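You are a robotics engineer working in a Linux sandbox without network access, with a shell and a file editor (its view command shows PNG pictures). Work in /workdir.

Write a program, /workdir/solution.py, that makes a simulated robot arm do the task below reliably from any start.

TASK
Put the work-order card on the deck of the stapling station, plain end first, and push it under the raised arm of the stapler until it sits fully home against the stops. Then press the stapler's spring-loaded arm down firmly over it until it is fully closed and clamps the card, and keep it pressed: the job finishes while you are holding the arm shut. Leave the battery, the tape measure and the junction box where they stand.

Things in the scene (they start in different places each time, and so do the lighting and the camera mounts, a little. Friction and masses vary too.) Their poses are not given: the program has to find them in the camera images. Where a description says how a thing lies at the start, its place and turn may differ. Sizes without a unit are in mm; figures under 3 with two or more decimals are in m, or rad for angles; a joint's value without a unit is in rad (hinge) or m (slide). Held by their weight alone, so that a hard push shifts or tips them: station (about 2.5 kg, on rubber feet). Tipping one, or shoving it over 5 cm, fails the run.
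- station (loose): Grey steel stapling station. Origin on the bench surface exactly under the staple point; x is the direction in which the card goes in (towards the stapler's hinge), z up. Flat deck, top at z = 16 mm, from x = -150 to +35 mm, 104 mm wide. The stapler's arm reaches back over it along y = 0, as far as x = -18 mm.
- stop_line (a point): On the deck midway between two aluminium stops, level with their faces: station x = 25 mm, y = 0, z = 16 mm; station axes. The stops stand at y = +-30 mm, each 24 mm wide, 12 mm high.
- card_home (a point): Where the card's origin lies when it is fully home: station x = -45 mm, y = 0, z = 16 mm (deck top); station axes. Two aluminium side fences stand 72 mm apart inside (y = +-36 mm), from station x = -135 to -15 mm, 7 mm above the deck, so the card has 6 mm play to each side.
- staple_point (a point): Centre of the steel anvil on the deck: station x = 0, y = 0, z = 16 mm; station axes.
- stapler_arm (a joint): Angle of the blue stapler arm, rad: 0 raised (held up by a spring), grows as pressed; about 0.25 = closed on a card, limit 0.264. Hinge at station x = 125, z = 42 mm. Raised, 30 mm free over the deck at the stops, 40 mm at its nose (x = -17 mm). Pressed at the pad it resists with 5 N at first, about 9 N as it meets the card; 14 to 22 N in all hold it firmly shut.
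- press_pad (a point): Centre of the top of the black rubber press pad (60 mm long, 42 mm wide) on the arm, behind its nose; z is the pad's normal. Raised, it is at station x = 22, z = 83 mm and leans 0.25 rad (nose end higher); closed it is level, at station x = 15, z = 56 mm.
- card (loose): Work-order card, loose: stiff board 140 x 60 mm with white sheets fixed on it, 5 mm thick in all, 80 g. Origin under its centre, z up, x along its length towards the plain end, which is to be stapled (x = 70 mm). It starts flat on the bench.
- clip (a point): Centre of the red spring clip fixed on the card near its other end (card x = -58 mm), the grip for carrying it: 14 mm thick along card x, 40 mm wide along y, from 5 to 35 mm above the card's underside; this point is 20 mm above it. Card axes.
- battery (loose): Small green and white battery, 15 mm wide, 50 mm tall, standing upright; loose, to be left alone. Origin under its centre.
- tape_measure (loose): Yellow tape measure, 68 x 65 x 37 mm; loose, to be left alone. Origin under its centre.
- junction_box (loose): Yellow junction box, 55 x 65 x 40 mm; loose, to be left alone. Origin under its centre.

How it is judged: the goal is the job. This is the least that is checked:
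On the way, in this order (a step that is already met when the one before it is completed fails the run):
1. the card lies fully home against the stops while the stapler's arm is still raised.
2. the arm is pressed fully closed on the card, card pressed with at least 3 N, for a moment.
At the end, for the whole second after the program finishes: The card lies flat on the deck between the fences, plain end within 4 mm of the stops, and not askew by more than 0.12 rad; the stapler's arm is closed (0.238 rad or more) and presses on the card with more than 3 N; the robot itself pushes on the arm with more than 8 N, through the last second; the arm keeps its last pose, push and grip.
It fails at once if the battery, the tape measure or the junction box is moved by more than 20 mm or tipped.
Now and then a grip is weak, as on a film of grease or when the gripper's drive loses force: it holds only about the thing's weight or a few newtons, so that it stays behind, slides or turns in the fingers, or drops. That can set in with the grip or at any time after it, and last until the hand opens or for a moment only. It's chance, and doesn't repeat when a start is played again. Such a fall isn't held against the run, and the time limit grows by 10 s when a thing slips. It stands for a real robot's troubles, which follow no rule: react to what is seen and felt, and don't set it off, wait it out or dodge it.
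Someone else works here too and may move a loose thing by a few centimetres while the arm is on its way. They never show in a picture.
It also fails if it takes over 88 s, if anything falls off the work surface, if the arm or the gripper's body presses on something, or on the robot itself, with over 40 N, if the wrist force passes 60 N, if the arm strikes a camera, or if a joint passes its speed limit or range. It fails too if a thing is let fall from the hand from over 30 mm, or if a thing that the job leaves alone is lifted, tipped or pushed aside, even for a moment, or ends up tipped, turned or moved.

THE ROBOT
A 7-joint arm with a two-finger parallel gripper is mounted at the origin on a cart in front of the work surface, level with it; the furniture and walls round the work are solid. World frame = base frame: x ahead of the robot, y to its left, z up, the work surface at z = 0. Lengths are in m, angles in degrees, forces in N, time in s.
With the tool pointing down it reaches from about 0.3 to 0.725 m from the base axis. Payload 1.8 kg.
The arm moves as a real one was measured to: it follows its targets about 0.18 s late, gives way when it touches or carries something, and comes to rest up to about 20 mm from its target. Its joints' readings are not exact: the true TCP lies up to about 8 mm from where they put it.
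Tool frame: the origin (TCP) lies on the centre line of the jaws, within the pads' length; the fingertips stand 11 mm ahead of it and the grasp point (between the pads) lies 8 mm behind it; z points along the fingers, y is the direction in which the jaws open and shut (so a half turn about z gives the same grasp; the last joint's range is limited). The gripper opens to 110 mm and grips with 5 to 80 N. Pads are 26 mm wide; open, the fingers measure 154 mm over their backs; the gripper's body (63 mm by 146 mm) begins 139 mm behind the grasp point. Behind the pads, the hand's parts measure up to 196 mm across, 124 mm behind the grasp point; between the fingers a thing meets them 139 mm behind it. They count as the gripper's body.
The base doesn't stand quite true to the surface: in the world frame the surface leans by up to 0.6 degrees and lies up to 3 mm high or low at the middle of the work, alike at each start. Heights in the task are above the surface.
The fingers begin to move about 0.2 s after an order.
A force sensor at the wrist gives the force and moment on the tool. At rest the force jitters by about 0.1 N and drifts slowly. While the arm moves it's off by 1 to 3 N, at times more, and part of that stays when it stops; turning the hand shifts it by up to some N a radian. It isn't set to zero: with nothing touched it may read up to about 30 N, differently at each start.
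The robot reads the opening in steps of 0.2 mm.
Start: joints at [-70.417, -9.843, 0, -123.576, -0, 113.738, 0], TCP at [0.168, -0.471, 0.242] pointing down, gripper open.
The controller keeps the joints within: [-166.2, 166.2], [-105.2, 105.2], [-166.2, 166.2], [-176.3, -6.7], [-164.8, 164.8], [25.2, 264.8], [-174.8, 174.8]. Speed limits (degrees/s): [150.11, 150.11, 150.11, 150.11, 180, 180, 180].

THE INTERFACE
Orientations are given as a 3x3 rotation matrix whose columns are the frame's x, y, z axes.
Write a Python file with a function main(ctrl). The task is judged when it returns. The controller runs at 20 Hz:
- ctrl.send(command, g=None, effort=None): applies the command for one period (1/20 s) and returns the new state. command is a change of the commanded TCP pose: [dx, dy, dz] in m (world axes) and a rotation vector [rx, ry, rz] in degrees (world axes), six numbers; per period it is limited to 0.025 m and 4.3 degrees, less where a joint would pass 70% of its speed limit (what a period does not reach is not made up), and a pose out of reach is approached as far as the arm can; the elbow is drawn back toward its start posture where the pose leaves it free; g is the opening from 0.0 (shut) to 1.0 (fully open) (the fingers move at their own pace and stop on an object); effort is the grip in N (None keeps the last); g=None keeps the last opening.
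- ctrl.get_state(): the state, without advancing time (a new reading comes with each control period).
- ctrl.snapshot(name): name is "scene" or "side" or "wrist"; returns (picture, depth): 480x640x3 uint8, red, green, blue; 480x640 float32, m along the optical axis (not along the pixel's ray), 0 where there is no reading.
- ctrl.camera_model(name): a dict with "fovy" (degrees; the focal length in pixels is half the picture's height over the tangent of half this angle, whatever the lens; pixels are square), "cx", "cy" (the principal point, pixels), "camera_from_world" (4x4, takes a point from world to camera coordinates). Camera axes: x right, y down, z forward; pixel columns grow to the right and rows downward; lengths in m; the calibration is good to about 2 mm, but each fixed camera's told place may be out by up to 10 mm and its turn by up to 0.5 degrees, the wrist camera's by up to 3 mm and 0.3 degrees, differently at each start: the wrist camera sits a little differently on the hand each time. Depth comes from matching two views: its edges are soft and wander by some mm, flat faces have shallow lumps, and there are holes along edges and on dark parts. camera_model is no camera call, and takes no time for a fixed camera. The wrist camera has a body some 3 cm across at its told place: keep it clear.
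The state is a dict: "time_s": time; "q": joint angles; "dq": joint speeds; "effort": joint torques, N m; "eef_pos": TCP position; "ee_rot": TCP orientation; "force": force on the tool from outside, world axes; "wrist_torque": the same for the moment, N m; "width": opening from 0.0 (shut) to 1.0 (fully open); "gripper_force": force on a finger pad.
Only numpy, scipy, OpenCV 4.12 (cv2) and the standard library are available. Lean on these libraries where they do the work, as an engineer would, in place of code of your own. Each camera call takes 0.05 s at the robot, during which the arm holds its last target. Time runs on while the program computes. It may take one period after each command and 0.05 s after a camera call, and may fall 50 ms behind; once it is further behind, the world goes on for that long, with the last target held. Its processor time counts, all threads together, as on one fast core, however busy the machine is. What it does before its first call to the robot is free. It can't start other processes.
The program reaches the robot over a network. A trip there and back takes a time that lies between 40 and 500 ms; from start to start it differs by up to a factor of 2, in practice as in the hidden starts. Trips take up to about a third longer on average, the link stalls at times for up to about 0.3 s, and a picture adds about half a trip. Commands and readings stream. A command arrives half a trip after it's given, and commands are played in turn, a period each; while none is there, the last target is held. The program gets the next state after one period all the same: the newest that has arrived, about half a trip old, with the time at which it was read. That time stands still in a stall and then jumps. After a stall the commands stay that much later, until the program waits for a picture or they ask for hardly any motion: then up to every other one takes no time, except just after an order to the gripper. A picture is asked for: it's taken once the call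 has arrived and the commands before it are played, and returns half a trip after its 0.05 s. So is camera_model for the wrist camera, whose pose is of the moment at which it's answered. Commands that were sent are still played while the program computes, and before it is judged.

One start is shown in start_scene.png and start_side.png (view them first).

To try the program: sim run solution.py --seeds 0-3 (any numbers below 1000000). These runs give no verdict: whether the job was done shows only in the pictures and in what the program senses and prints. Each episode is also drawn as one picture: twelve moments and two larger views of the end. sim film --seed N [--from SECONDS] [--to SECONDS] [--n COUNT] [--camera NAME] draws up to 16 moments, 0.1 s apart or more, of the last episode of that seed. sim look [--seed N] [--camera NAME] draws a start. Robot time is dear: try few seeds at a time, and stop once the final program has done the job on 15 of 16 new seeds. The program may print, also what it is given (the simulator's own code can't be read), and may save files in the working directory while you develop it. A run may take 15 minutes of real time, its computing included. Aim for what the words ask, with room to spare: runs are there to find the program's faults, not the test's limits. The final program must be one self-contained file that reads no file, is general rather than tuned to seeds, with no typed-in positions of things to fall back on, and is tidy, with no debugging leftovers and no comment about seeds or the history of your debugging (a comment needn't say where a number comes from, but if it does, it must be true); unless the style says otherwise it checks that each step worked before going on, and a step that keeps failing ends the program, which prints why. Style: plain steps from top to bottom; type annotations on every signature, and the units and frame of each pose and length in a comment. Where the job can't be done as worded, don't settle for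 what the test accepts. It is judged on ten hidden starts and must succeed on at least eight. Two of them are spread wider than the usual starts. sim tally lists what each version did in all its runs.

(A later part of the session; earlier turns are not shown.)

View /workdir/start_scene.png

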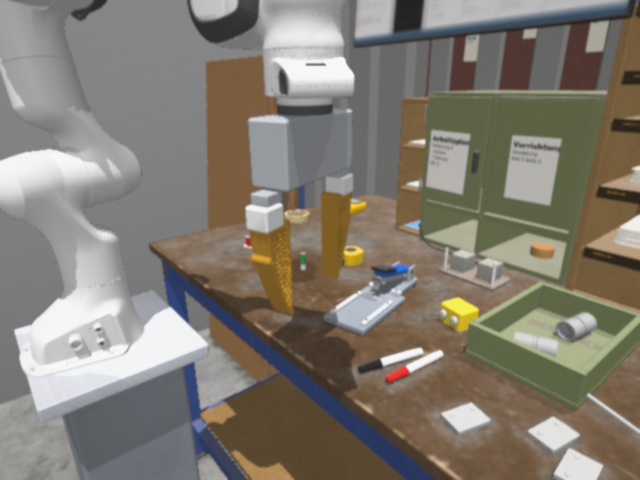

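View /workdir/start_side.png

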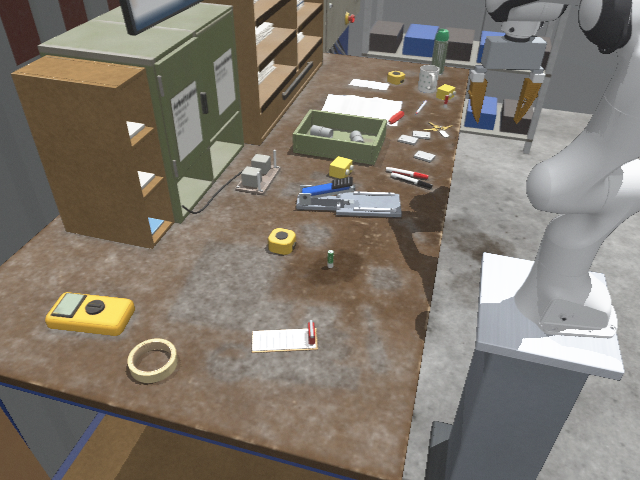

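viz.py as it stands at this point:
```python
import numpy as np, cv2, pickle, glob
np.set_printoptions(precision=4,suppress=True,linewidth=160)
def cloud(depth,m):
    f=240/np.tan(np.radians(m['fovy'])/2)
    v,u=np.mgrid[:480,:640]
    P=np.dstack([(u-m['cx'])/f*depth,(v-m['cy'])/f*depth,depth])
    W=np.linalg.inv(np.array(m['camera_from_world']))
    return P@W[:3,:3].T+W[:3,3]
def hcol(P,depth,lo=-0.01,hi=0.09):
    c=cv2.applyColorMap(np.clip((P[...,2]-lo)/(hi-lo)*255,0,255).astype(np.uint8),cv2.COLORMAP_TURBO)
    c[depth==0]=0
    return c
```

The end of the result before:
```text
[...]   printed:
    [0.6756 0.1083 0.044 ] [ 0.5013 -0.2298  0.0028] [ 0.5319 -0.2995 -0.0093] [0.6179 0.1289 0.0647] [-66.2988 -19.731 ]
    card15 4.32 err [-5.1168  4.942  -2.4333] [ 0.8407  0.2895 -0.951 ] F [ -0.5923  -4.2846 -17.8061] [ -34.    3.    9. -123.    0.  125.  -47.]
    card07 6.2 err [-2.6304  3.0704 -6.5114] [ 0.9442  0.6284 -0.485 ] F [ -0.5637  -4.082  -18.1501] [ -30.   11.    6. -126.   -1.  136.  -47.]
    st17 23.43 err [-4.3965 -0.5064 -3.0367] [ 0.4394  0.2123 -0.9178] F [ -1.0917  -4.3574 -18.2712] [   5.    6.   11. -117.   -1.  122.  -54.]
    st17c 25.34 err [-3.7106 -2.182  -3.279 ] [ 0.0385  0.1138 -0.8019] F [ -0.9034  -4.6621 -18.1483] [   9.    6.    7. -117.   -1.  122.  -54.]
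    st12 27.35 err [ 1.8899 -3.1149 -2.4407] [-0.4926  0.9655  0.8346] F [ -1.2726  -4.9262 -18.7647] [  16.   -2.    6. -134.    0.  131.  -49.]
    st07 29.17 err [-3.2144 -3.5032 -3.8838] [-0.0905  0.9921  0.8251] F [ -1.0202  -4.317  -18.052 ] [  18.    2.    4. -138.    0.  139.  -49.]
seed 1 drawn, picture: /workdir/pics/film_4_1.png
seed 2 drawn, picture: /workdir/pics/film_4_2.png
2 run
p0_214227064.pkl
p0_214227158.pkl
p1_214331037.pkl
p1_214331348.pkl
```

```bash
cd /workdir; python3 -c "
from viz import *
for k,fn in enumerate(sorted(glob.glob('d/p1*'))):
    log,shots=pickle.load(open(fn,'rb'))
    a=[s[1][...,::-1] for s in shots[1:]];b=[hcol(cloud(s[2],s[3]),s[2],-.01,.05) for s in shots[1:]]
    cv2.imwrite(f'm{k}.png',np.vstack([np.hstack(a[:3]),np.hstack(b[:3]),np.hstack(a[3:]),np.hstack(b[3:])]))
    for s in shots[1:]:
        T=np.eye(4);T[:3,:3]=s[4]['ee_rot'];T[:3,3]=s[4]['eef_pos']
        print((np.linalg.inv(T)@np.linalg.inv(s[3]['camera_from_world']))[:3].ravel())
"
```

View /workdir/m0.png

View /workdir/m1.png

```text
[ 0.0005 -0.9793 -0.2025  0.0669  1.      0.0004  0.0006  0.0057 -0.0005 -0.2025  0.9793 -0.2099]
[ 0.0005 -0.9793 -0.2024  0.0669  1.      0.0003  0.0006  0.0057 -0.0005 -0.2024  0.9793 -0.2099]
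[ 0.0004 -0.9793 -0.2025  0.0669  1.      0.0003  0.0006  0.0057 -0.0005 -0.2025  0.9793 -0.2099]
[ 0.0005 -0.9793 -0.2024  0.0669  1.      0.0004  0.0006  0.0057 -0.0005 -0.2024  0.9793 -0.2099]
[ 0.0004 -0.9793 -0.2024  0.0669  1.      0.0003  0.0006  0.0057 -0.0006 -0.2024  0.9793 -0.2099]
[ 0.0005 -0.9793 -0.2025  0.0669  1.      0.0003  0.0006  0.0057 -0.0005 -0.2025  0.9793 -0.2099]
[ 0.0005 -0.9793 -0.2025  0.0669  1.      0.0004  0.0006  0.0057 -0.0005 -0.2025  0.9793 -0.2099]
[ 0.0004 -0.9793 -0.2025  0.0669  1.      0.0003  0.0006  0.0057 -0.0005 -0.2025  0.9793 -0.2099]
[ 0.0005 -0.9793 -0.2025  0.0669  1.      0.0004  0.0006  0.0057 -0.0005 -0.2025  0.9793 -0.2099]
[ 0.0005 -0.9793 -0.2025  0.0669  1.      0.0003  0.0006  0.0057 -0.0005 -0.2025  0.9793 -0.2099]
[ 0.0005 -0.9793 -0.2025  0.0669  1.      0.0003  0.0006  0.0057 -0.0005 -0.2025  0.9793 -0.2099]
[ 0.0005 -0.9793 -0.2025  0.0669  1.      0.0003  0.0006  0.0057 -0.0005 -0.2025  0.9793 -0.2099]
```

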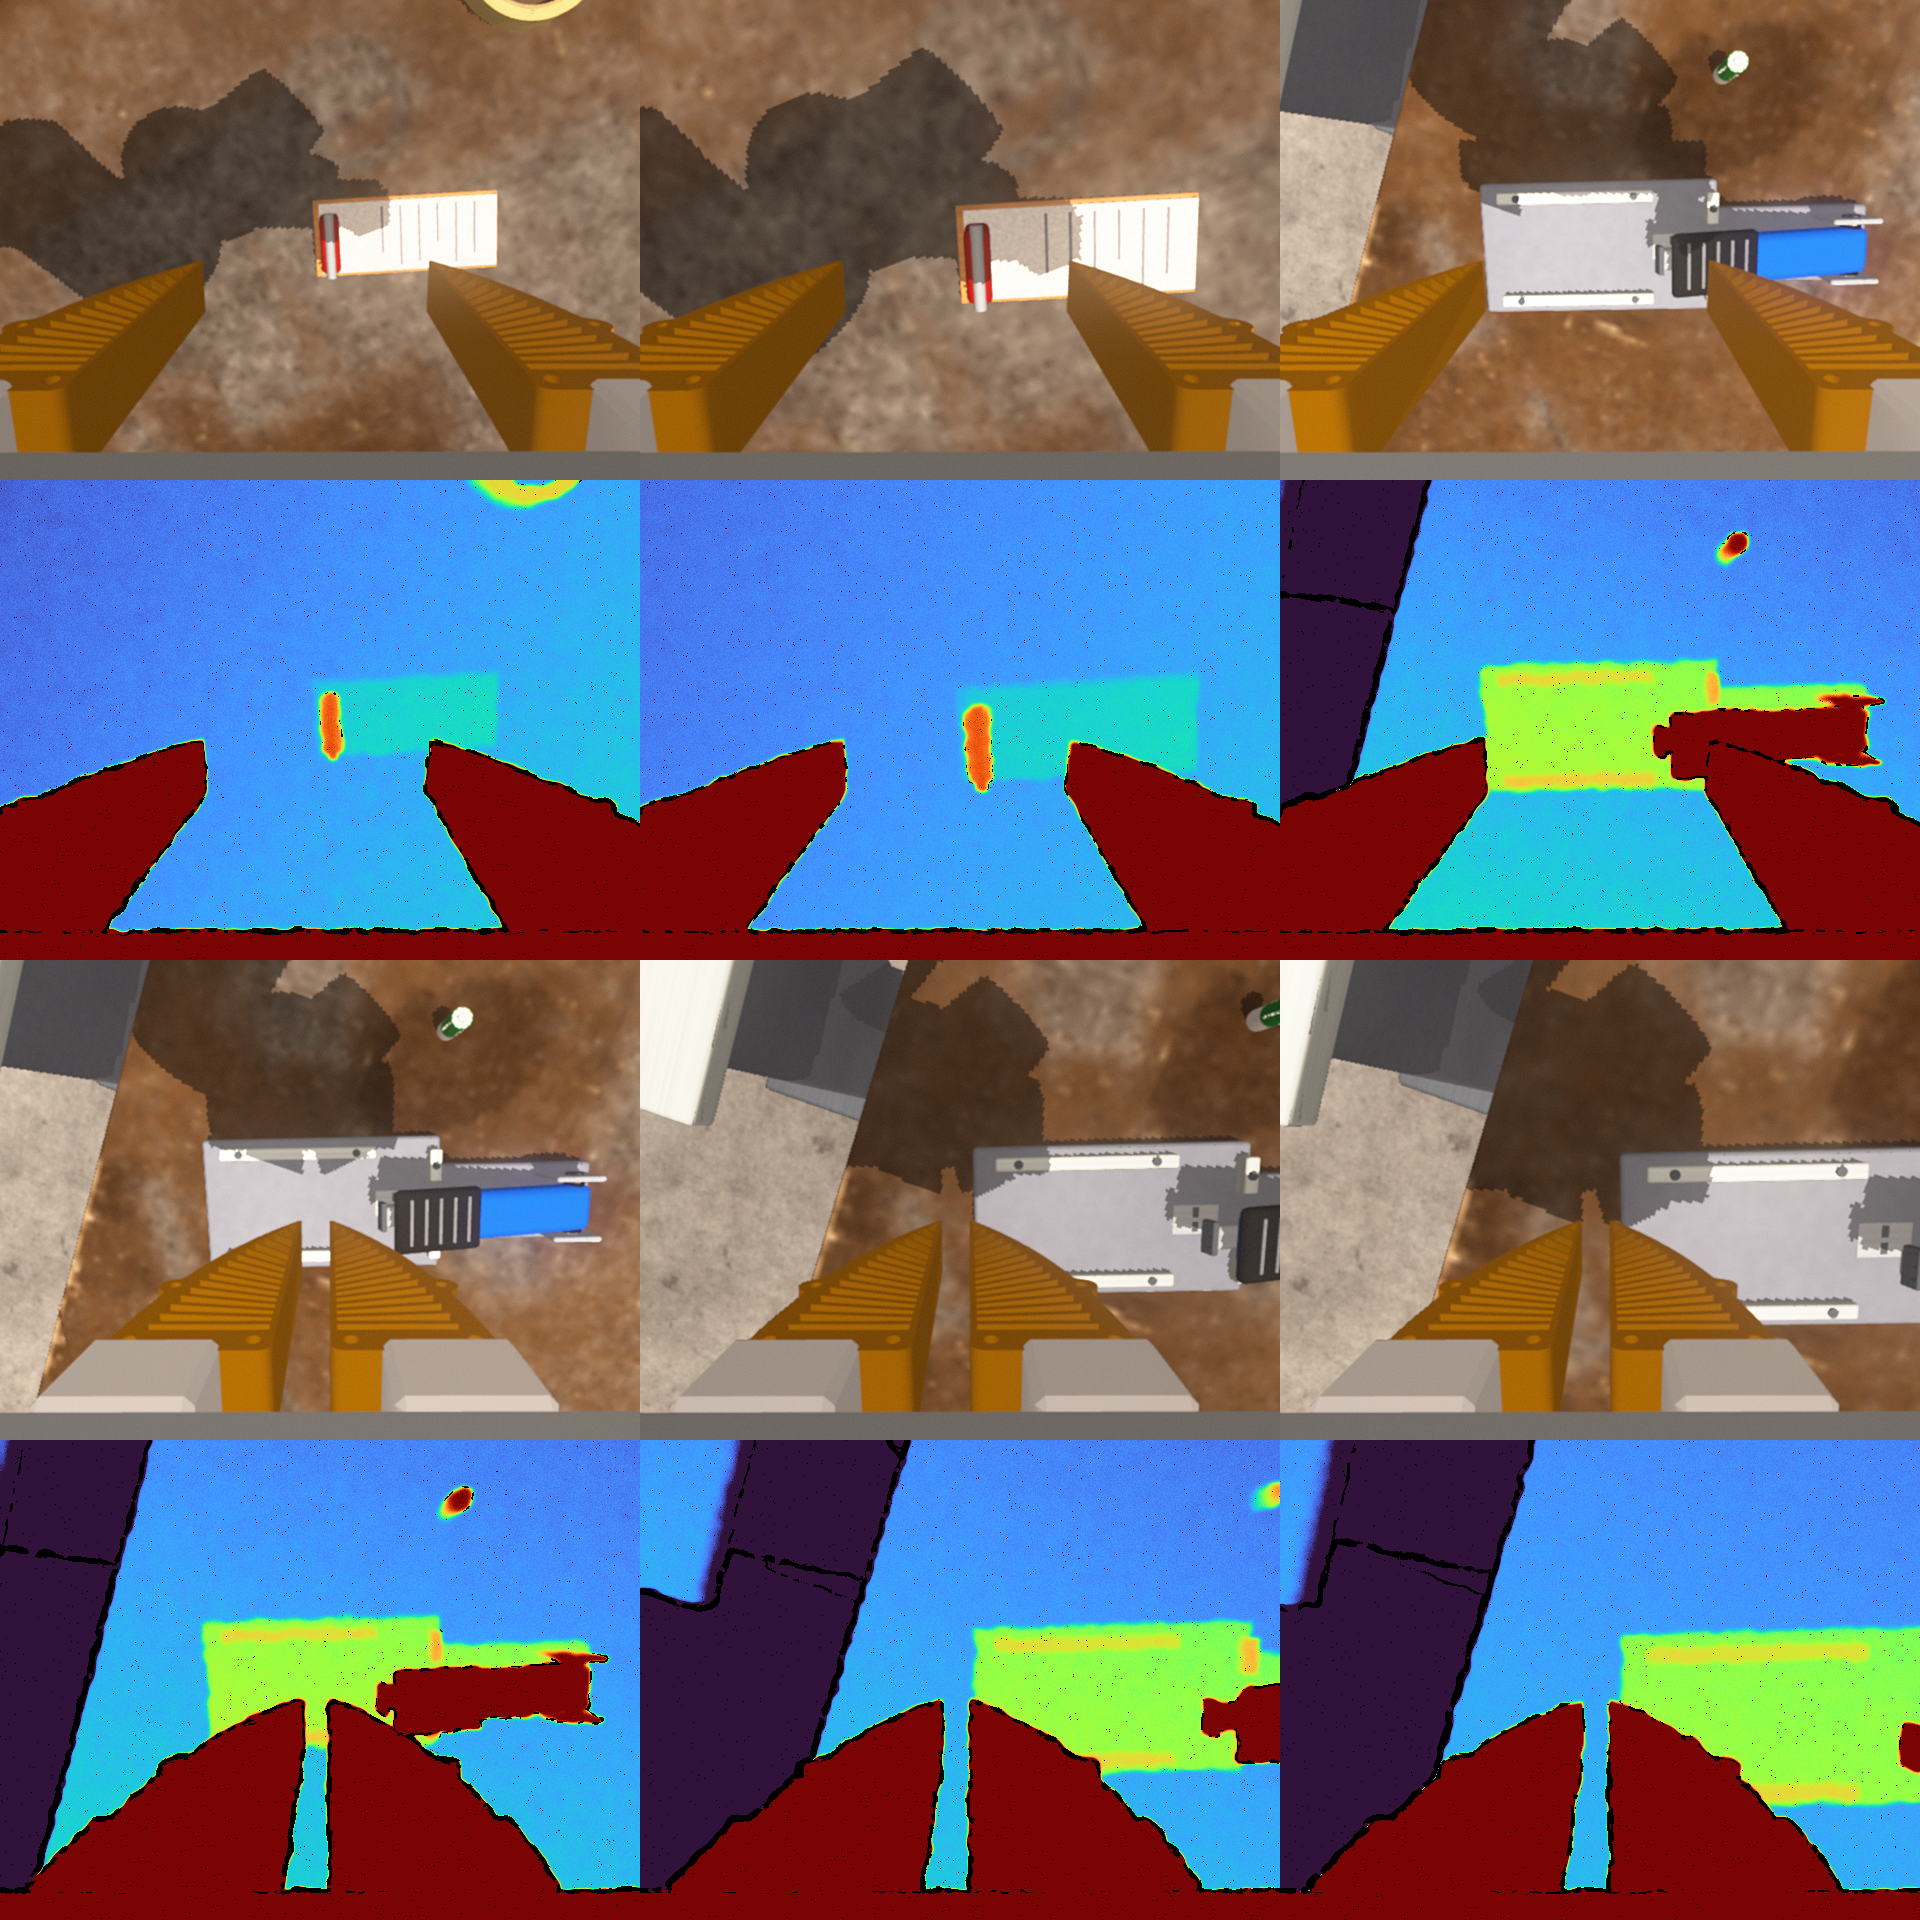

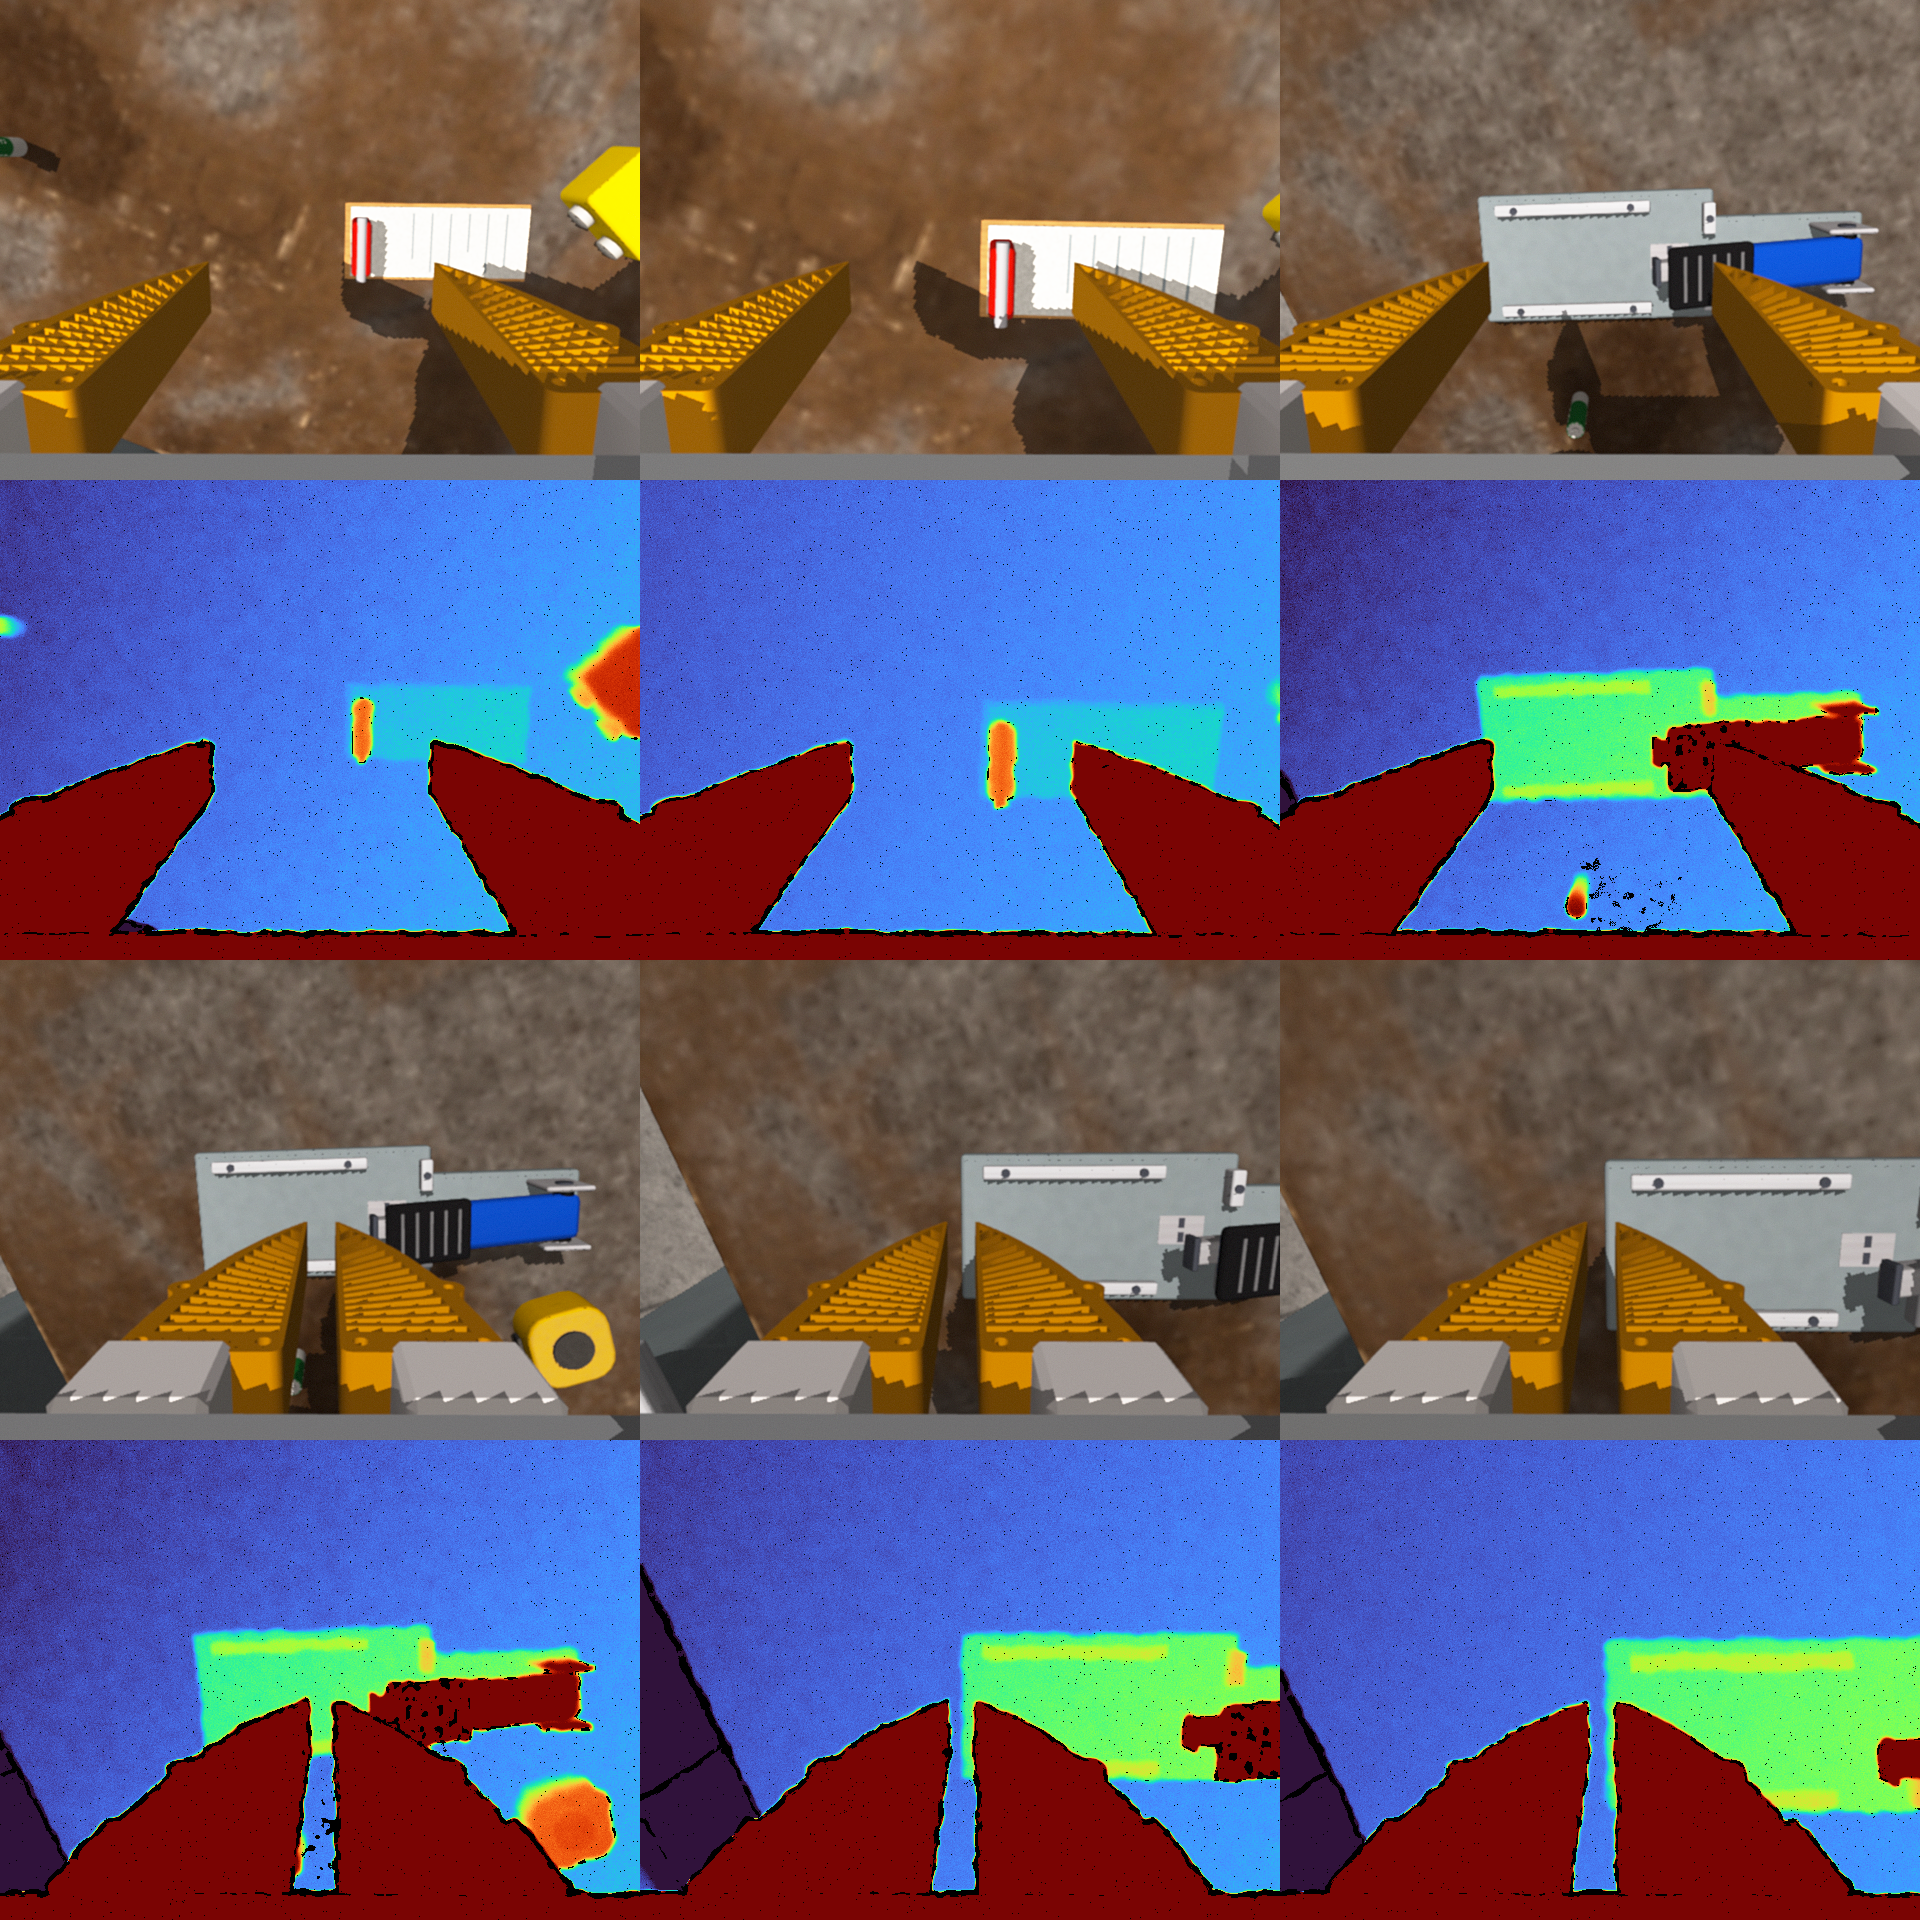

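```bash
cd /workdir; cat > an1.py <<'E'
from viz import *
from scipy.spatial.transform import Rotation as Rot
for k,fn in enumerate(sorted(glob.glob('d/p1*'))):
    log,shots=pickle.load(open(fn,'rb'))
    tiles=[]
    for tag,im,d,m,st in shots[1:]:
        P=cloud(d,m);Q=P[(d>0)&(abs(P[...,2])<.02)][::7]
        c=st['eef_pos'].copy();c[2]=0
        A=np.c_[Q[:,:2]-c[:2],np.ones(len(Q))];w=np.ones(len(Q),bool)
        for t in (.008,.004,.002,.0015,.0015):
            x=np.linalg.lstsq(A[w],Q[w,2],rcond=None)[0];r=Q[:,2]-A@x;w=abs(r)<t
        H=P[...,2]-(P[...,:2]-c[:2])@x[:2]-x[2]
        hist,e=np.histogram(H[d>0],np.arange(-.005,.1,.0005))
        pk=[round((e[i]+.00025)*1e3,1) for i in range(1,len(hist)-1) if hist[i]>hist[i-1] and hist[i]>hist[i+1] and hist[i]>150]
        print(tag,np.degrees(x[:2]),x[2],r[w].std(),[float(p) for p in pk][:9])
        P2=P.copy();P2[...,2]=H
        if tag in('card07','st07'): tiles.append(hcol(P2,d,-.003,.003))
        # fingers in tool frame
        T=(P-st['eef_pos'])@st['ee_rot']
        for z0 in (0.004,-0.01,-0.04):
            mk=(d>0)&(abs(T[...,2]-z0)<.003)&(abs(T[...,0])<.03)&(H>.045)
            for sg in(1,-1):
                q=T[mk&(T[...,1]*sg>0)]
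                if len(q) and tag in('card15','st12'):print('    fing',z0,sg,len(q),np.percentile(q[:,0],[2,50,98])*1e3,np.percentile(q[:,1],[2,50,98])*1e3)
    cv2.imwrite(f'm{k}.png',np.hstack(tiles))
    if k==0:
      for cp,cR,s in log[125:400:2]:
        print(round(s['time_s'],2),((cp-log[140][0])*1e3).round(1),((s['eef_pos']-log[140][0])*1e3).round(1),Rot.from_matrix(s['ee_rot']@cR.T).as_rotvec(degrees=True).round(2),s['force'].round(1),s['q'][2].round(1))
cv2.imwrite('m.png',np.vstack([cv2.imread('m0.png'),cv2.imread('m1.png')]))
E
python3 an1.py
```

View /workdir/m.png

```text
card15 [ 0.5621 -0.9059] 0.0020072948552207494 0.0006709919079334379 [-0.3, 4.7, 24.2]
    fing 0.004 1 88 [-20.39     1.8998  10.4333] [53.3319 54.9954 88.5768]
    fing 0.004 -1 129 [-18.6655   2.5526  10.9689] [-106.9607  -55.7313  -54.9765]
    fing -0.01 1 259 [-13.6962   5.0768  11.747 ] [53.0954 54.4813 86.4203]
    fing -0.01 -1 375 [-19.4664   7.0446  12.0029] [-99.0351 -55.8902 -54.127 ]
    fing -0.04 1 593 [-16.4065  10.5302  12.2002] [53.433  57.192  90.2767]
    fing -0.04 -1 629 [-14.1943   9.5113  11.6764] [-94.2222 -57.7644 -54.4125]
card07 [ 0.5345 -0.851 ] 0.0019052059346548703 0.0006390379910561781 [0.2, 4.7, 36.2]
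st17 [ 0.0372 -1.2108] 0.003422236263555915 0.0006835753491277436 [0.2, 5.7, 6.7, 8.2, 9.7, 10.7, 16.2, 19.7, 20.7]
st17c [ 0.0388 -1.1079] 0.0034796946409899857 0.0006844721323592453 [-0.3, 5.2, 6.2, 7.2, 8.2, 10.7, 16.2, 19.7, 20.7]
st12 [-0.0657 -1.1452] 0.0032902578408150244 0.0006676646483092025 [-0.3, 4.7, 5.7, 8.2, 16.2, 20.2, 22.7, 86.2, 88.7]
    fing 0.004 1 47 [-26.7155   9.8787  10.6898] [ 6.3006  9.6014 69.7407]
    fing 0.004 -1 43 [-26.5662   9.646   10.6318] [-70.552   -9.5178  -7.7323]
    fing -0.01 1 94 [-1.2899 10.9326 11.6067] [ 6.7426 12.9454 33.5667]
    fing -0.01 -1 153 [-19.6156  10.2004  12.5958] [-32.8324 -11.6017  -7.4449]
    fing -0.04 1 299 [-0.3252 11.2388 11.9309] [ 6.9828 19.7346 39.3605]
    fing -0.04 -1 413 [-10.3589  11.0258  12.5485] [-45.1653 -18.0399  -6.9685]
st07 [ 0.042  -0.9765] 0.003060898243642775 0.0006498644316772065 [-4.2, -0.3, 16.2, 19.7, 22.7]
6.7 [-4.  0.  0.] [-6.6 -3.8 -9.4] [-0.43  0.84 -0.61] [  1.1 -10.9  -5.3] 10.7
6.8 [-4.  0.  0.] [-6.1 -3.6 -8.3] [-0.45  0.71 -0.59] [ 1.3 -9.9 -6.1] 10.4
6.9 [-4.  0.  0.] [-5.8 -3.3 -7.3] [-0.44  0.63 -0.58] [  1.5 -10.   -5.6] 10.0
7.0 [-4.  0.  0.] [-5.7 -3.2 -6.7] [-0.44  0.59 -0.57] [  1.7 -10.   -5.3] 9.7
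7.09 [-4.  0.  0.] [-5.7 -3.2 -6.7] [-0.44  0.59 -0.56] [  1.8 -10.1  -5.4] 9.3
7.19 [-4.  0.  0.] [-5.7 -3.3 -6.8] [-0.46  0.6  -0.56] [  1.3 -10.   -5.4] 9.0
7.53 [0. 0. 0.] [-5.9 -3.5 -7.2] [-0.51  0.64 -0.56] [  1.5 -10.2  -5.7] 8.0
7.63 [0. 0. 0.] [-5.9 -3.5 -7.1] [-0.51  0.63 -0.56] [  1.5 -10.   -5.4] 8.0
7.73 [0. 0. 0.] [-5.2 -3.7 -6.7] [-0.5   0.57 -0.56] [  1.3 -10.3  -4.8] 7.9
7.83 [0. 0. 0.] [-3.7 -4.1 -5.8] [-0.46  0.46 -0.57] [  1.1 -10.   -4.8] 7.6
7.93 [0. 0. 0.] [-2.7 -4.5 -5.2] [-0.43  0.4  -0.59] [  1.6 -10.5  -5. ] 7.3
8.03 [0. 0. 0.] [-2.5 -4.6 -5.1] [-0.43  0.38 -0.59] [  1.7 -10.6  -5.3] 7.1
8.13 [0. 0. 0.] [-2.6 -4.5 -5.2] [-0.44  0.39 -0.59] [  1.7 -10.3  -5.3] 6.8
8.23 [0. 0. 0.] [-2.7 -4.3 -5.4] [-0.44  0.4  -0.58] [  1.7 -10.1  -5.5] 6.6
8.33 [4. 0. 0.] [-2.8 -4.2 -5.5] [-0.45  0.41 -0.57] [  1.6 -10.4  -5.3] 6.3
8.43 [4. 0. 0.] [-2.7 -4.2 -5.4] [-0.45  0.4  -0.57] [  1.4 -10.   -5.7] 6.1
8.53 [4. 0. 0.] [-1.2 -4.4 -4.4] [-0.42  0.28 -0.57] [  1.1 -10.2  -5.4] 5.8
8.63 [4. 0. 0.] [ 0.3 -4.7 -3.4] [-0.37  0.15 -0.58] [  1.2 -10.   -5.2] 5.6
8.72 [4. 0. 0.] [ 1.  -4.9 -3. ] [-0.35  0.1  -0.59] [  1.5 -10.2  -5.4] 5.4
8.83 [4. 0. 0.] [ 1. -5. -3.] [-0.35  0.1  -0.6 ] [  1.2 -10.2  -5.2] 5.2
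8.94 [4. 0. 0.] [ 0.9 -4.8 -3.1] [-0.35  0.11 -0.59] [  1.  -10.3  -5.4] 5.0
9.03 [8. 0. 0.] [ 0.8 -4.6 -3.1] [-0.36  0.12 -0.59] [  1.5 -10.4  -5.6] 4.9
9.12 [8. 0. 0.] [ 0.7 -4.6 -3.2] [-0.36  0.12 -0.59] [  1.1 -10.1  -5.5] 4.7
9.23 [8. 0. 0.] [ 1.5 -4.7 -2.7] [-0.34  0.06 -0.58] [  1.5 -10.   -5.2] 4.5
9.33 [8. 0. 0.] [ 3.1 -5.  -1.6] [-0.29 -0.08 -0.58] [  1.3 -10.1  -5.2] 4.4
9.43 [8. 0. 0.] [ 4.2 -5.2 -0.9] [-0.25 -0.16 -0.6 ] [  1.5 -10.1  -5.4] 4.2
9.53 [8. 0. 0.] [ 4.5 -5.4 -0.7] [-0.24 -0.18 -0.61] [  1.3 -10.3  -5.6] 4.1
9.64 [8. 0. 0.] [ 4.4 -5.3 -0.8] [-0.24 -0.17 -0.61] [  1.5 -10.3  -5.5] 3.9
9.72 [8. 0. 0.] [ 4.3 -5.1 -0.9] [-0.25 -0.16 -0.6 ] [  1.7 -10.4  -5.5] 3.8
9.83 [4. 0. 0.] [ 4.2 -5.  -1. ] [-0.25 -0.16 -0.6 ] [  1.4 -10.2  -5.3] 3.7
9.93 [4. 0. 0.] [ 4.1 -4.9 -1. ] [-0.25 -0.15 -0.6 ] [  1.6 -10.1  -5.5] 3.6
10.03 [4. 0. 0.] [ 3.8 -4.3 -1. ] [-0.24 -0.14 -0.58] [  1.5 -10.4  -5.5] 3.5
10.13 [4. 0. 0.] [ 3.5 -3.6 -1. ] [-0.24 -0.14 -0.56] [  1.4 -10.3  -5.3] 3.4
10.23 [4. 0. 0.] [ 3.3 -3.2 -1.1] [-0.24 -0.14 -0.55] [  1.5 -10.4  -5.1] 3.3
10.33 [4. 0. 0.] [ 3.3 -3.2 -1.1] [-0.24 -0.14 -0.57] [  1.7 -10.4  -5.6] 3.2
10.43 [4. 0. 0.] [ 3.3 -3.4 -1.1] [-0.25 -0.13 -0.58] [  1.7 -10.4  -5. ] 3.1
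10.53 [0. 0. 0.] [ 3.4 -3.5 -1.1] [-0.25 -0.13 -0.59] [  1.4 -10.4  -5.3] 3.1
10.63 [0. 0. 0.] [ 3.4 -3.6 -1.1] [-0.25 -0.13 -0.59] [  1.7 -10.2  -5.4] 3.0
10.73 [0. 0. 0.] [ 3.3 -3.3 -1.2] [-0.25 -0.12 -0.59] [  1.6 -10.5  -5.5] 2.9
10.83 [0. 0. 0.] [ 2.9 -2.4 -1.2] [-0.23 -0.12 -0.54] [  1.5 -10.   -5.4] 2.8
10.94 [0. 0. 0.] [ 2.6 -1.8 -1.2] [-0.23 -0.11 -0.51] [  1.8 -10.   -5.1] 2.8
11.03 [0. 0. 0.] [ 2.5 -1.6 -1.2] [-0.24 -0.12 -0.52] [  1.8 -10.1  -5.3] 2.7
11.13 [0. 0. 0.] [ 2.5 -1.7 -1.2] [-0.24 -0.11 -0.54] [  1.8 -10.1  -5.4] 2.6
11.23 [0. 0. 0.] [ 2.6 -1.9 -1.2] [-0.25 -0.12 -0.57] [  1.7 -10.4  -5.4] 2.6
11.33 [-4.  0.  0.] [ 2.6 -2.  -1.3] [-0.25 -0.12 -0.58] [  1.7 -10.2  -5.5] 2.5
11.43 [-4.  0.  0.] [ 2.6 -2.  -1.3] [-0.25 -0.11 -0.59] [  1.7 -10.5  -5.5] 2.4
11.53 [-4.  0.  0.] [ 1.6 -1.7 -1.9] [-0.27 -0.03 -0.55] [  1.8 -10.8  -5.8] 2.4
11.63 [-4.  0.  0.] [ 0.4 -1.2 -2.7] [-0.31  0.07 -0.5 ] [  1.2 -10.3  -5.6] 2.4
11.73 [-4.  0.  0.] [-0.1 -1.  -3. ] [-0.33  0.1  -0.48] [  1.6 -10.5  -5.8] 2.3
11.83 [-4.  0.  0.] [-0.2 -1.  -3.1] [-0.33  0.11 -0.49] [  1.5 -10.4  -5.6] 2.3
11.93 [-4.  0.  0.] [-0.1 -1.1 -3.1] [-0.34  0.1  -0.51] [  1.8 -10.5  -5.5] 2.2
12.03 [-4.  4.  0.] [-0.  -1.3 -3.1] [-0.34  0.11 -0.54] [  1.9 -10.6  -5.6] 2.2
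12.13 [-4.  4.  0.] [ 0.  -1.3 -3.1] [-0.35  0.1  -0.56] [  1.5 -10.6  -5.7] 2.1
12.24 [-4.  4.  0.] [-0.4 -0.6 -3.1] [-0.34  0.11 -0.5 ] [  1.5 -10.4  -5.1] 2.1
12.34 [-4.  4.  0.] [-1.1  1.1 -3.1] [-0.32  0.12 -0.38] [  1.9 -10.7  -5.6] 2.1
12.43 [-4.  4.  0.] [-1.6  2.2 -3.1] [-0.31  0.12 -0.3 ] [  1.3 -10.4  -5. ] 2.1
12.54 [-4.  4.  0.] [-1.9  2.6 -3.1] [-0.31  0.12 -0.26] [  1.2 -10.2  -5.2] 2.0
12.63 [-4.  4.  0.] [-1.8  2.4 -3.1] [-0.32  0.12 -0.29] [  1.2 -10.2  -4.7] 2.0
12.73 [-4.  4.  0.] [-1.6  2.  -3.1] [-0.32  0.12 -0.33] [  1.2 -10.4  -4.8] 1.9
12.83 [-4.  8.  0.] [-1.5  1.8 -3.1] [-0.33  0.12 -0.36] [  1.2 -10.2  -5.2] 1.9
12.93 [-4.  8.  0.] [-1.5  1.9 -3.1] [-0.33  0.12 -0.36] [  1.6 -10.3  -5. ] 1.9
13.03 [-4.  8.  0.] [-2.2  3.3 -3.1] [-0.31  0.13 -0.26] [  1.2 -10.4  -4.7] 1.9
13.13 [-4.  8.  0.] [-2.9  4.9 -3.1] [-0.29  0.14 -0.13] [ 1.4 -9.9 -4.8] 1.9
13.23 [-4.  8.  0.] [-3.3  5.7 -3.1] [-0.29  0.14 -0.07] [  1.5 -10.2  -5.2] 1.8
13.33 [-4.  8.  0.] [-3.4  5.7 -3.2] [-0.29  0.14 -0.07] [  1.4 -10.1  -5.3] 1.8
13.43 [-4.  8.  0.] [-3.2  5.4 -3.1] [-0.3   0.13 -0.1 ] [  1.6 -10.4  -5.5] 1.8
13.53 [-4. 12.  0.] [-3.   5.1 -3.2] [-0.3   0.13 -0.14] [  1.4 -10.1  -5.1] 1.7
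13.63 [-4. 12.  0.] [-3.   5.  -3.2] [-0.31  0.13 -0.16] [  1.4 -10.4  -5.4] 1.7
13.73 [-4. 12.  0.] [-3.3  5.6 -3.2] [-0.3   0.14 -0.11] [  1.6 -10.2  -5.4] 1.7
13.83 [-4. 12.  0.] [-4.1  7.2 -3.2] [-0.28  0.15  0.02] [  2.1 -10.3  -6.1] 1.7
13.93 [-4. 12.  0.] [-4.7  8.5 -3.2] [-0.26  0.15  0.13] [ 1.2 -9.8 -5.7] 1.7
14.03 [-4. 12.  0.] [-4.9  9.  -3.2] [-0.26  0.15  0.16] [ 1.5 -9.8 -5.8] 1.7
14.13 [-4. 12.  0.] [-4.8  8.7 -3.2] [-0.27  0.15  0.13] [  1.3 -10.   -5.7] 1.6
14.23 [-4. 12.  0.] [-4.6  8.4 -3.2] [-0.28  0.15  0.1 ] [  1.5 -10.1  -5.4] 1.6
14.33 [-4.  8.  0.] [-4.5  8.2 -3.2] [-0.28  0.15  0.07] [  1.4 -10.4  -5.6] 1.6
14.43 [-4.  8.  0.] [-4.4  8.  -3.2] [-0.28  0.15  0.05] [ 1.2 -9.6 -5.9] 1.5
14.53 [-4.  8.  0.] [-3.9  6.7 -3.2] [-0.32  0.13 -0.06] [ 1.1 -9.8 -5.9] 1.4
14.63 [-4.  8.  0.] [-3.2  5.4 -3.2] [-0.37  0.11 -0.17] [  1.7 -10.2  -5.7] 1.3
14.73 [-4.  8.  0.] [-3.   4.9 -3.2] [-0.38  0.1  -0.22] [ 1.4 -9.9 -5.5] 1.3
14.83 [-4.  8.  0.] [-3.   4.9 -3.2] [-0.37  0.1  -0.23] [  1.6 -10.   -5.4] 1.3
14.93 [-4.  8.  0.] [-3.   5.  -3.2] [-0.37  0.11 -0.23] [ 1.4 -9.8 -5.4] 1.3
15.03 [-4.  4.  0.] [-3.   5.  -3.2] [-0.36  0.11 -0.24] [  1.5 -10.1  -5.4] 1.3
15.13 [-4.  4.  0.] [-3.   5.  -3.2] [-0.36  0.11 -0.24] [  1.6 -10.   -5.4] 1.3
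15.23 [-4.  4.  0.] [-2.8  4.4 -3.2] [-0.38  0.1  -0.29] [ 1.1 -9.7 -5.7] 1.2
15.32 [-4.  4.  0.] [-2.2  3.1 -3.2] [-0.42  0.09 -0.4 ] [  1.7 -10.3  -6.1] 1.1
15.43 [-4.  4.  0.] [-1.7  2.1 -3.2] [-0.46  0.07 -0.48] [  1.5 -10.5  -5.1] 1.0
15.53 [-4.  4.  0.] [-1.6  2.  -3.2] [-0.46  0.07 -0.5 ] [  1.6 -10.2  -5.7] 1.0
15.63 [-4.  4.  0.] [-1.6  2.  -3.2] [-0.46  0.07 -0.5 ] [  1.6 -10.3  -5.8] 1.0
15.73 [-4.  4.  0.] [-1.6  2.  -3.2] [-0.45  0.07 -0.51] [  1.7 -10.1  -5.7] 1.0
15.83 [-4.  0.  0.] [-1.6  2.  -3.2] [-0.45  0.07 -0.51] [  1.5 -10.2  -5.6] 1.0
15.93 [-4.  0.  0.] [-1.6  2.  -3.2] [-0.45  0.07 -0.51] [  1.4 -10.   -5.9] 1.0
16.02 [-4.  0.  0.] [-1.3  1.3 -3.2] [-0.46  0.07 -0.51] [  1.  -10.1  -5.4] 0.9
16.13 [-4.  0.  0.] [-0.6 -0.2 -3.3] [-0.5   0.05 -0.53] [  0.9 -10.6  -5.7] 0.8
16.23 [-4.  0.  0.] [-0.3 -0.9 -3.2] [-0.52  0.04 -0.54] [  1.3 -10.4  -5.5] 0.7
16.33 [-4.  0.  0.] [-0.2 -1.  -3.3] [-0.52  0.04 -0.54] [  1.4 -10.2  -5.4] 0.7
16.43 [-4.  0.  0.] [-0.2 -1.  -3.2] [-0.52  0.04 -0.55] [  1.3 -10.3  -5.3] 0.7
16.53 [-4.  0.  4.] [-0.3 -1.  -3.3] [-0.52  0.04 -0.55] [  1.3 -10.1  -5.5] 0.7
16.63 [-4.  0.  4.] [-0.3 -1.  -3.2] [-0.52  0.04 -0.55] [  1.4 -10.3  -5.5] 0.7
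16.73 [-4.  0.  4.] [-0.2 -1.  -3.2] [-0.52  0.04 -0.55] [  1.  -10.2  -5.4] 0.7
16.82 [-4.  0.  4.] [-0.2 -1.  -3. ] [-0.51  0.03 -0.55] [  1.1 -10.4  -5.6] 0.7
16.93 [-4.  0.  4.] [-0.1 -0.9 -2.7] [-0.5   0.01 -0.55] [  1.4 -10.3  -5.4] 0.7
17.03 [-4.  0.  4.] [-0.  -0.9 -2.6] [-0.49 -0.01 -0.55] [  1.4 -10.5  -5.3] 0.7
17.13 [-4.  0.  4.] [ 0.  -0.9 -2.5] [-0.49 -0.01 -0.55] [  1.  -10.4  -5.3] 0.7
17.24 [-4.  0.  4.] [ 0.  -0.9 -2.5] [-0.49 -0.01 -0.55] [  1.4 -10.2  -5.6] 0.7
17.33 [-4.  0.  8.] [ 0.  -0.9 -2.5] [-0.49 -0.01 -0.55] [  1.  -10.3  -5.5] 0.7
17.43 [-4.  0.  8.] [ 0.  -0.9 -2.5] [-0.49 -0.02 -0.55] [  1.1 -10.2  -5.5] 0.7
17.52 [-4.  0.  8.] [ 0.3 -0.8 -1.9] [-0.46 -0.06 -0.55] [  1.6 -10.3  -5.8] 0.7
17.63 [-4.  0.  8.] [ 0.9 -0.4 -0. ] [-0.4  -0.21 -0.55] [  1.2 -10.2  -5.5] 0.7
17.73 [-4.  0.  8.] [ 1.4 -0.2  1.2] [-0.35 -0.31 -0.56] [ 1.6 -9.7 -5.4] 0.7
17.83 [-4.  0.  8.] [ 1.6 -0.1  1.7] [-0.33 -0.35 -0.56] [ 1.3 -9.7 -5.4] 0.7
17.94 [-4.  0.  8.] [ 1.6 -0.1  1.7] [-0.33 -0.35 -0.56] [ 1.5 -9.8 -5.2] 0.7
18.04 [-4.  0. 12.] [ 1.6 -0.1  1.7] [-0.33 -0.35 -0.56] [ 1.3 -9.8 -5.4] 0.7
18.13 [-4.  0. 12.] [ 1.6 -0.1  1.7] [-0.33 -0.35 -0.56] [ 1.2 -9.8 -5.3] 0.7
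18.23 [-4.  0. 12.] [ 1.6 -0.1  1.9] [-0.32 -0.36 -0.56] [ 1.2 -9.9 -5.4] 0.7
18.33 [-4.  0. 12.] [2.  0.1 3.1] [-0.28 -0.46 -0.56] [  1.9 -10.1  -5.6] 0.7
18.43 [-4.  0. 12.] [2.5 0.3 4.4] [-0.23 -0.56 -0.56] [  1.2 -10.3  -5.3] 0.7
18.53 [-4.  0. 12.] [2.8 0.4 5.1] [-0.2  -0.62 -0.56] [  1.1 -10.2  -4.9] 0.7
18.63 [-4.  0. 12.] [2.8 0.5 5.3] [-0.2  -0.63 -0.56] [  1.4 -10.   -5.5] 0.7
18.73 [-4.  0. 12.] [2.8 0.4 5.3] [-0.2  -0.63 -0.56] [  1.2 -10.2  -5.5] 0.7
18.83 [-4.  0.  8.] [2.8 0.4 5.3] [-0.2  -0.63 -0.56] [  1.  -10.1  -5.6] 0.7
18.93 [-4.  0.  8.] [2.8 0.5 5.3] [-0.2  -0.63 -0.56] [  1.2 -10.3  -5.3] 0.7
19.03 [-4.  0.  8.] [2.8 0.4 5.2] [-0.2  -0.62 -0.56] [  1.1 -10.5  -5.3] 0.7
19.13 [-4.  0.  8.] [2.6 0.4 5.1] [-0.21 -0.61 -0.56] [  1.4 -10.5  -5.5] 0.7
19.23 [-4.  0.  8.] [2.5 0.3 5. ] [-0.21 -0.6  -0.56] [  1.5 -10.6  -5.7] 0.7
19.33 [-4.  0.  8.] [2.5 0.3 5. ] [-0.21 -0.59 -0.56] [  1.2 -10.5  -5.4] 0.7
19.43 [-4.  0.  8.] [2.5 0.3 5. ] [-0.21 -0.59 -0.56] [  1.3 -10.4  -5.4] 0.7
19.53 [-4.  0.  4.] [2.5 0.3 5. ] [-0.21 -0.59 -0.56] [  1.5 -10.4  -5.4] 0.7
19.63 [-4.  0.  4.] [2.5 0.3 5. ] [-0.21 -0.59 -0.56] [  1.3 -10.5  -5.7] 0.7
19.73 [-4.  0.  4.] [2.2 0.2 4.7] [-0.23 -0.56 -0.56] [  1.3 -10.6  -5.3] 0.7
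19.83 [-4.  0.  4.] [ 1.1 -0.3  3.6] [-0.28 -0.43 -0.56] [  1.8 -10.6  -5.7] 0.7
19.94 [-4.  0.  4.] [ 0.1 -0.7  2.7] [-0.33 -0.33 -0.56] [  1.4 -10.5  -5.8] 0.7
20.03 [-4.  0.  4.] [-0.1 -0.9  2.5] [-0.35 -0.3  -0.56] [  1.3 -10.5  -5.5] 0.7
20.12 [-4.  0.  4.] [-0.1 -0.9  2.5] [-0.35 -0.3  -0.56] [  1.3 -10.4  -5.5] 0.7
20.24 [-4.  0.  4.] [-0.1 -0.9  2.5] [-0.35 -0.3  -0.56] [  1.4 -10.6  -5.8] 0.7
20.33 [-4.  0.  0.] [-0.1 -0.9  2.5] [-0.35 -0.3  -0.56] [  1.4 -10.4  -5.7] 0.7
20.43 [-4.  0.  0.] [-0.2 -0.9  2.4] [-0.35 -0.29 -0.56] [  1.5 -10.3  -5.6] 0.7
20.53 [-4.  0.  0.] [-0.9 -1.2  1.8] [-0.38 -0.21 -0.56] [  1.6 -10.3  -5.2] 0.7
20.63 [-4.  0.  0.] [-1.9 -1.7  0.8] [-0.44 -0.1  -0.55] [  1.4 -10.9  -5.4] 0.7
card15 [-0.0724 -1.2563] -0.0006189946003300477 0.0006788390426691298 [-0.3, 5.2, 35.7, 40.2]
    fing 0.004 1 160 [-24.4496   0.8355   9.6216] [56.6051 57.2744 97.4314]
    fing 0.004 -1 186 [-15.6158   1.9519   9.5998] [-81.7481 -53.5354 -52.8041]
    fing -0.01 1 344 [-19.1065   6.2267  10.3196] [56.4857 57.5783 83.8767]
    fing -0.01 -1 368 [-17.1612   6.3387  10.5451] [-77.4922 -53.7705 -52.5964]
    fing -0.04 1 606 [-14.4302   8.6662  10.7887] [56.8853 59.158  95.2193]
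    fing -0.04 -1 628 [-16.1099   8.9329  10.8591] [-87.5573 -58.1685 -52.818 ]
card07 [-0.0311 -1.1878] -0.00012435130458733314 0.0006419694349284518 [-0.3, 5.2, 35.7]
st17 [ 0.6106 -1.0361] -0.0022112603760011712 0.0006845357875700853 [-0.3, 5.2, 6.2, 7.7, 9.7, 11.7, 13.2, 16.2, 20.2]
st17c [ 0.6123 -1.0067] -0.002083737432877154 0.0006870597335638879 [-0.3, 6.2, 7.7, 8.7, 10.2, 12.2, 16.2, 20.2, 23.2]
st12 [ 0.605  -0.8011] -0.002027109527675197 0.0006694879867191911 [-0.3, 5.2, 16.2, 23.2, 84.2, 86.2, 87.7, 89.2]
    fing 0.004 1 54 [-15.1282   8.9351   9.919 ] [ 9.6012 12.4103 36.3568]
    fing 0.004 -1 69 [-16.4352   8.6229  10.3267] [-44.6023  -8.2956  -5.001 ]
    fing -0.01 1 112 [-5.7464  9.3957 10.1893] [ 9.1428 17.7401 47.5632]
    fing -0.01 -1 140 [-24.373    8.8927  10.3118] [-30.4052 -12.2472  -4.9105]
    fing -0.04 1 402 [-0.5889 10.0526 10.7832] [ 9.2128 23.1034 44.0843]
    fing -0.04 -1 400 [-9.1857  9.6656 10.7603] [-40.9394 -17.9407  -4.4741]
st07 [ 0.5815 -0.7505] -0.0018246275721817628 0.0006447111021457243 [-0.3, 5.2, 10.7, 16.2, 20.2, 23.2, 68.2]
```

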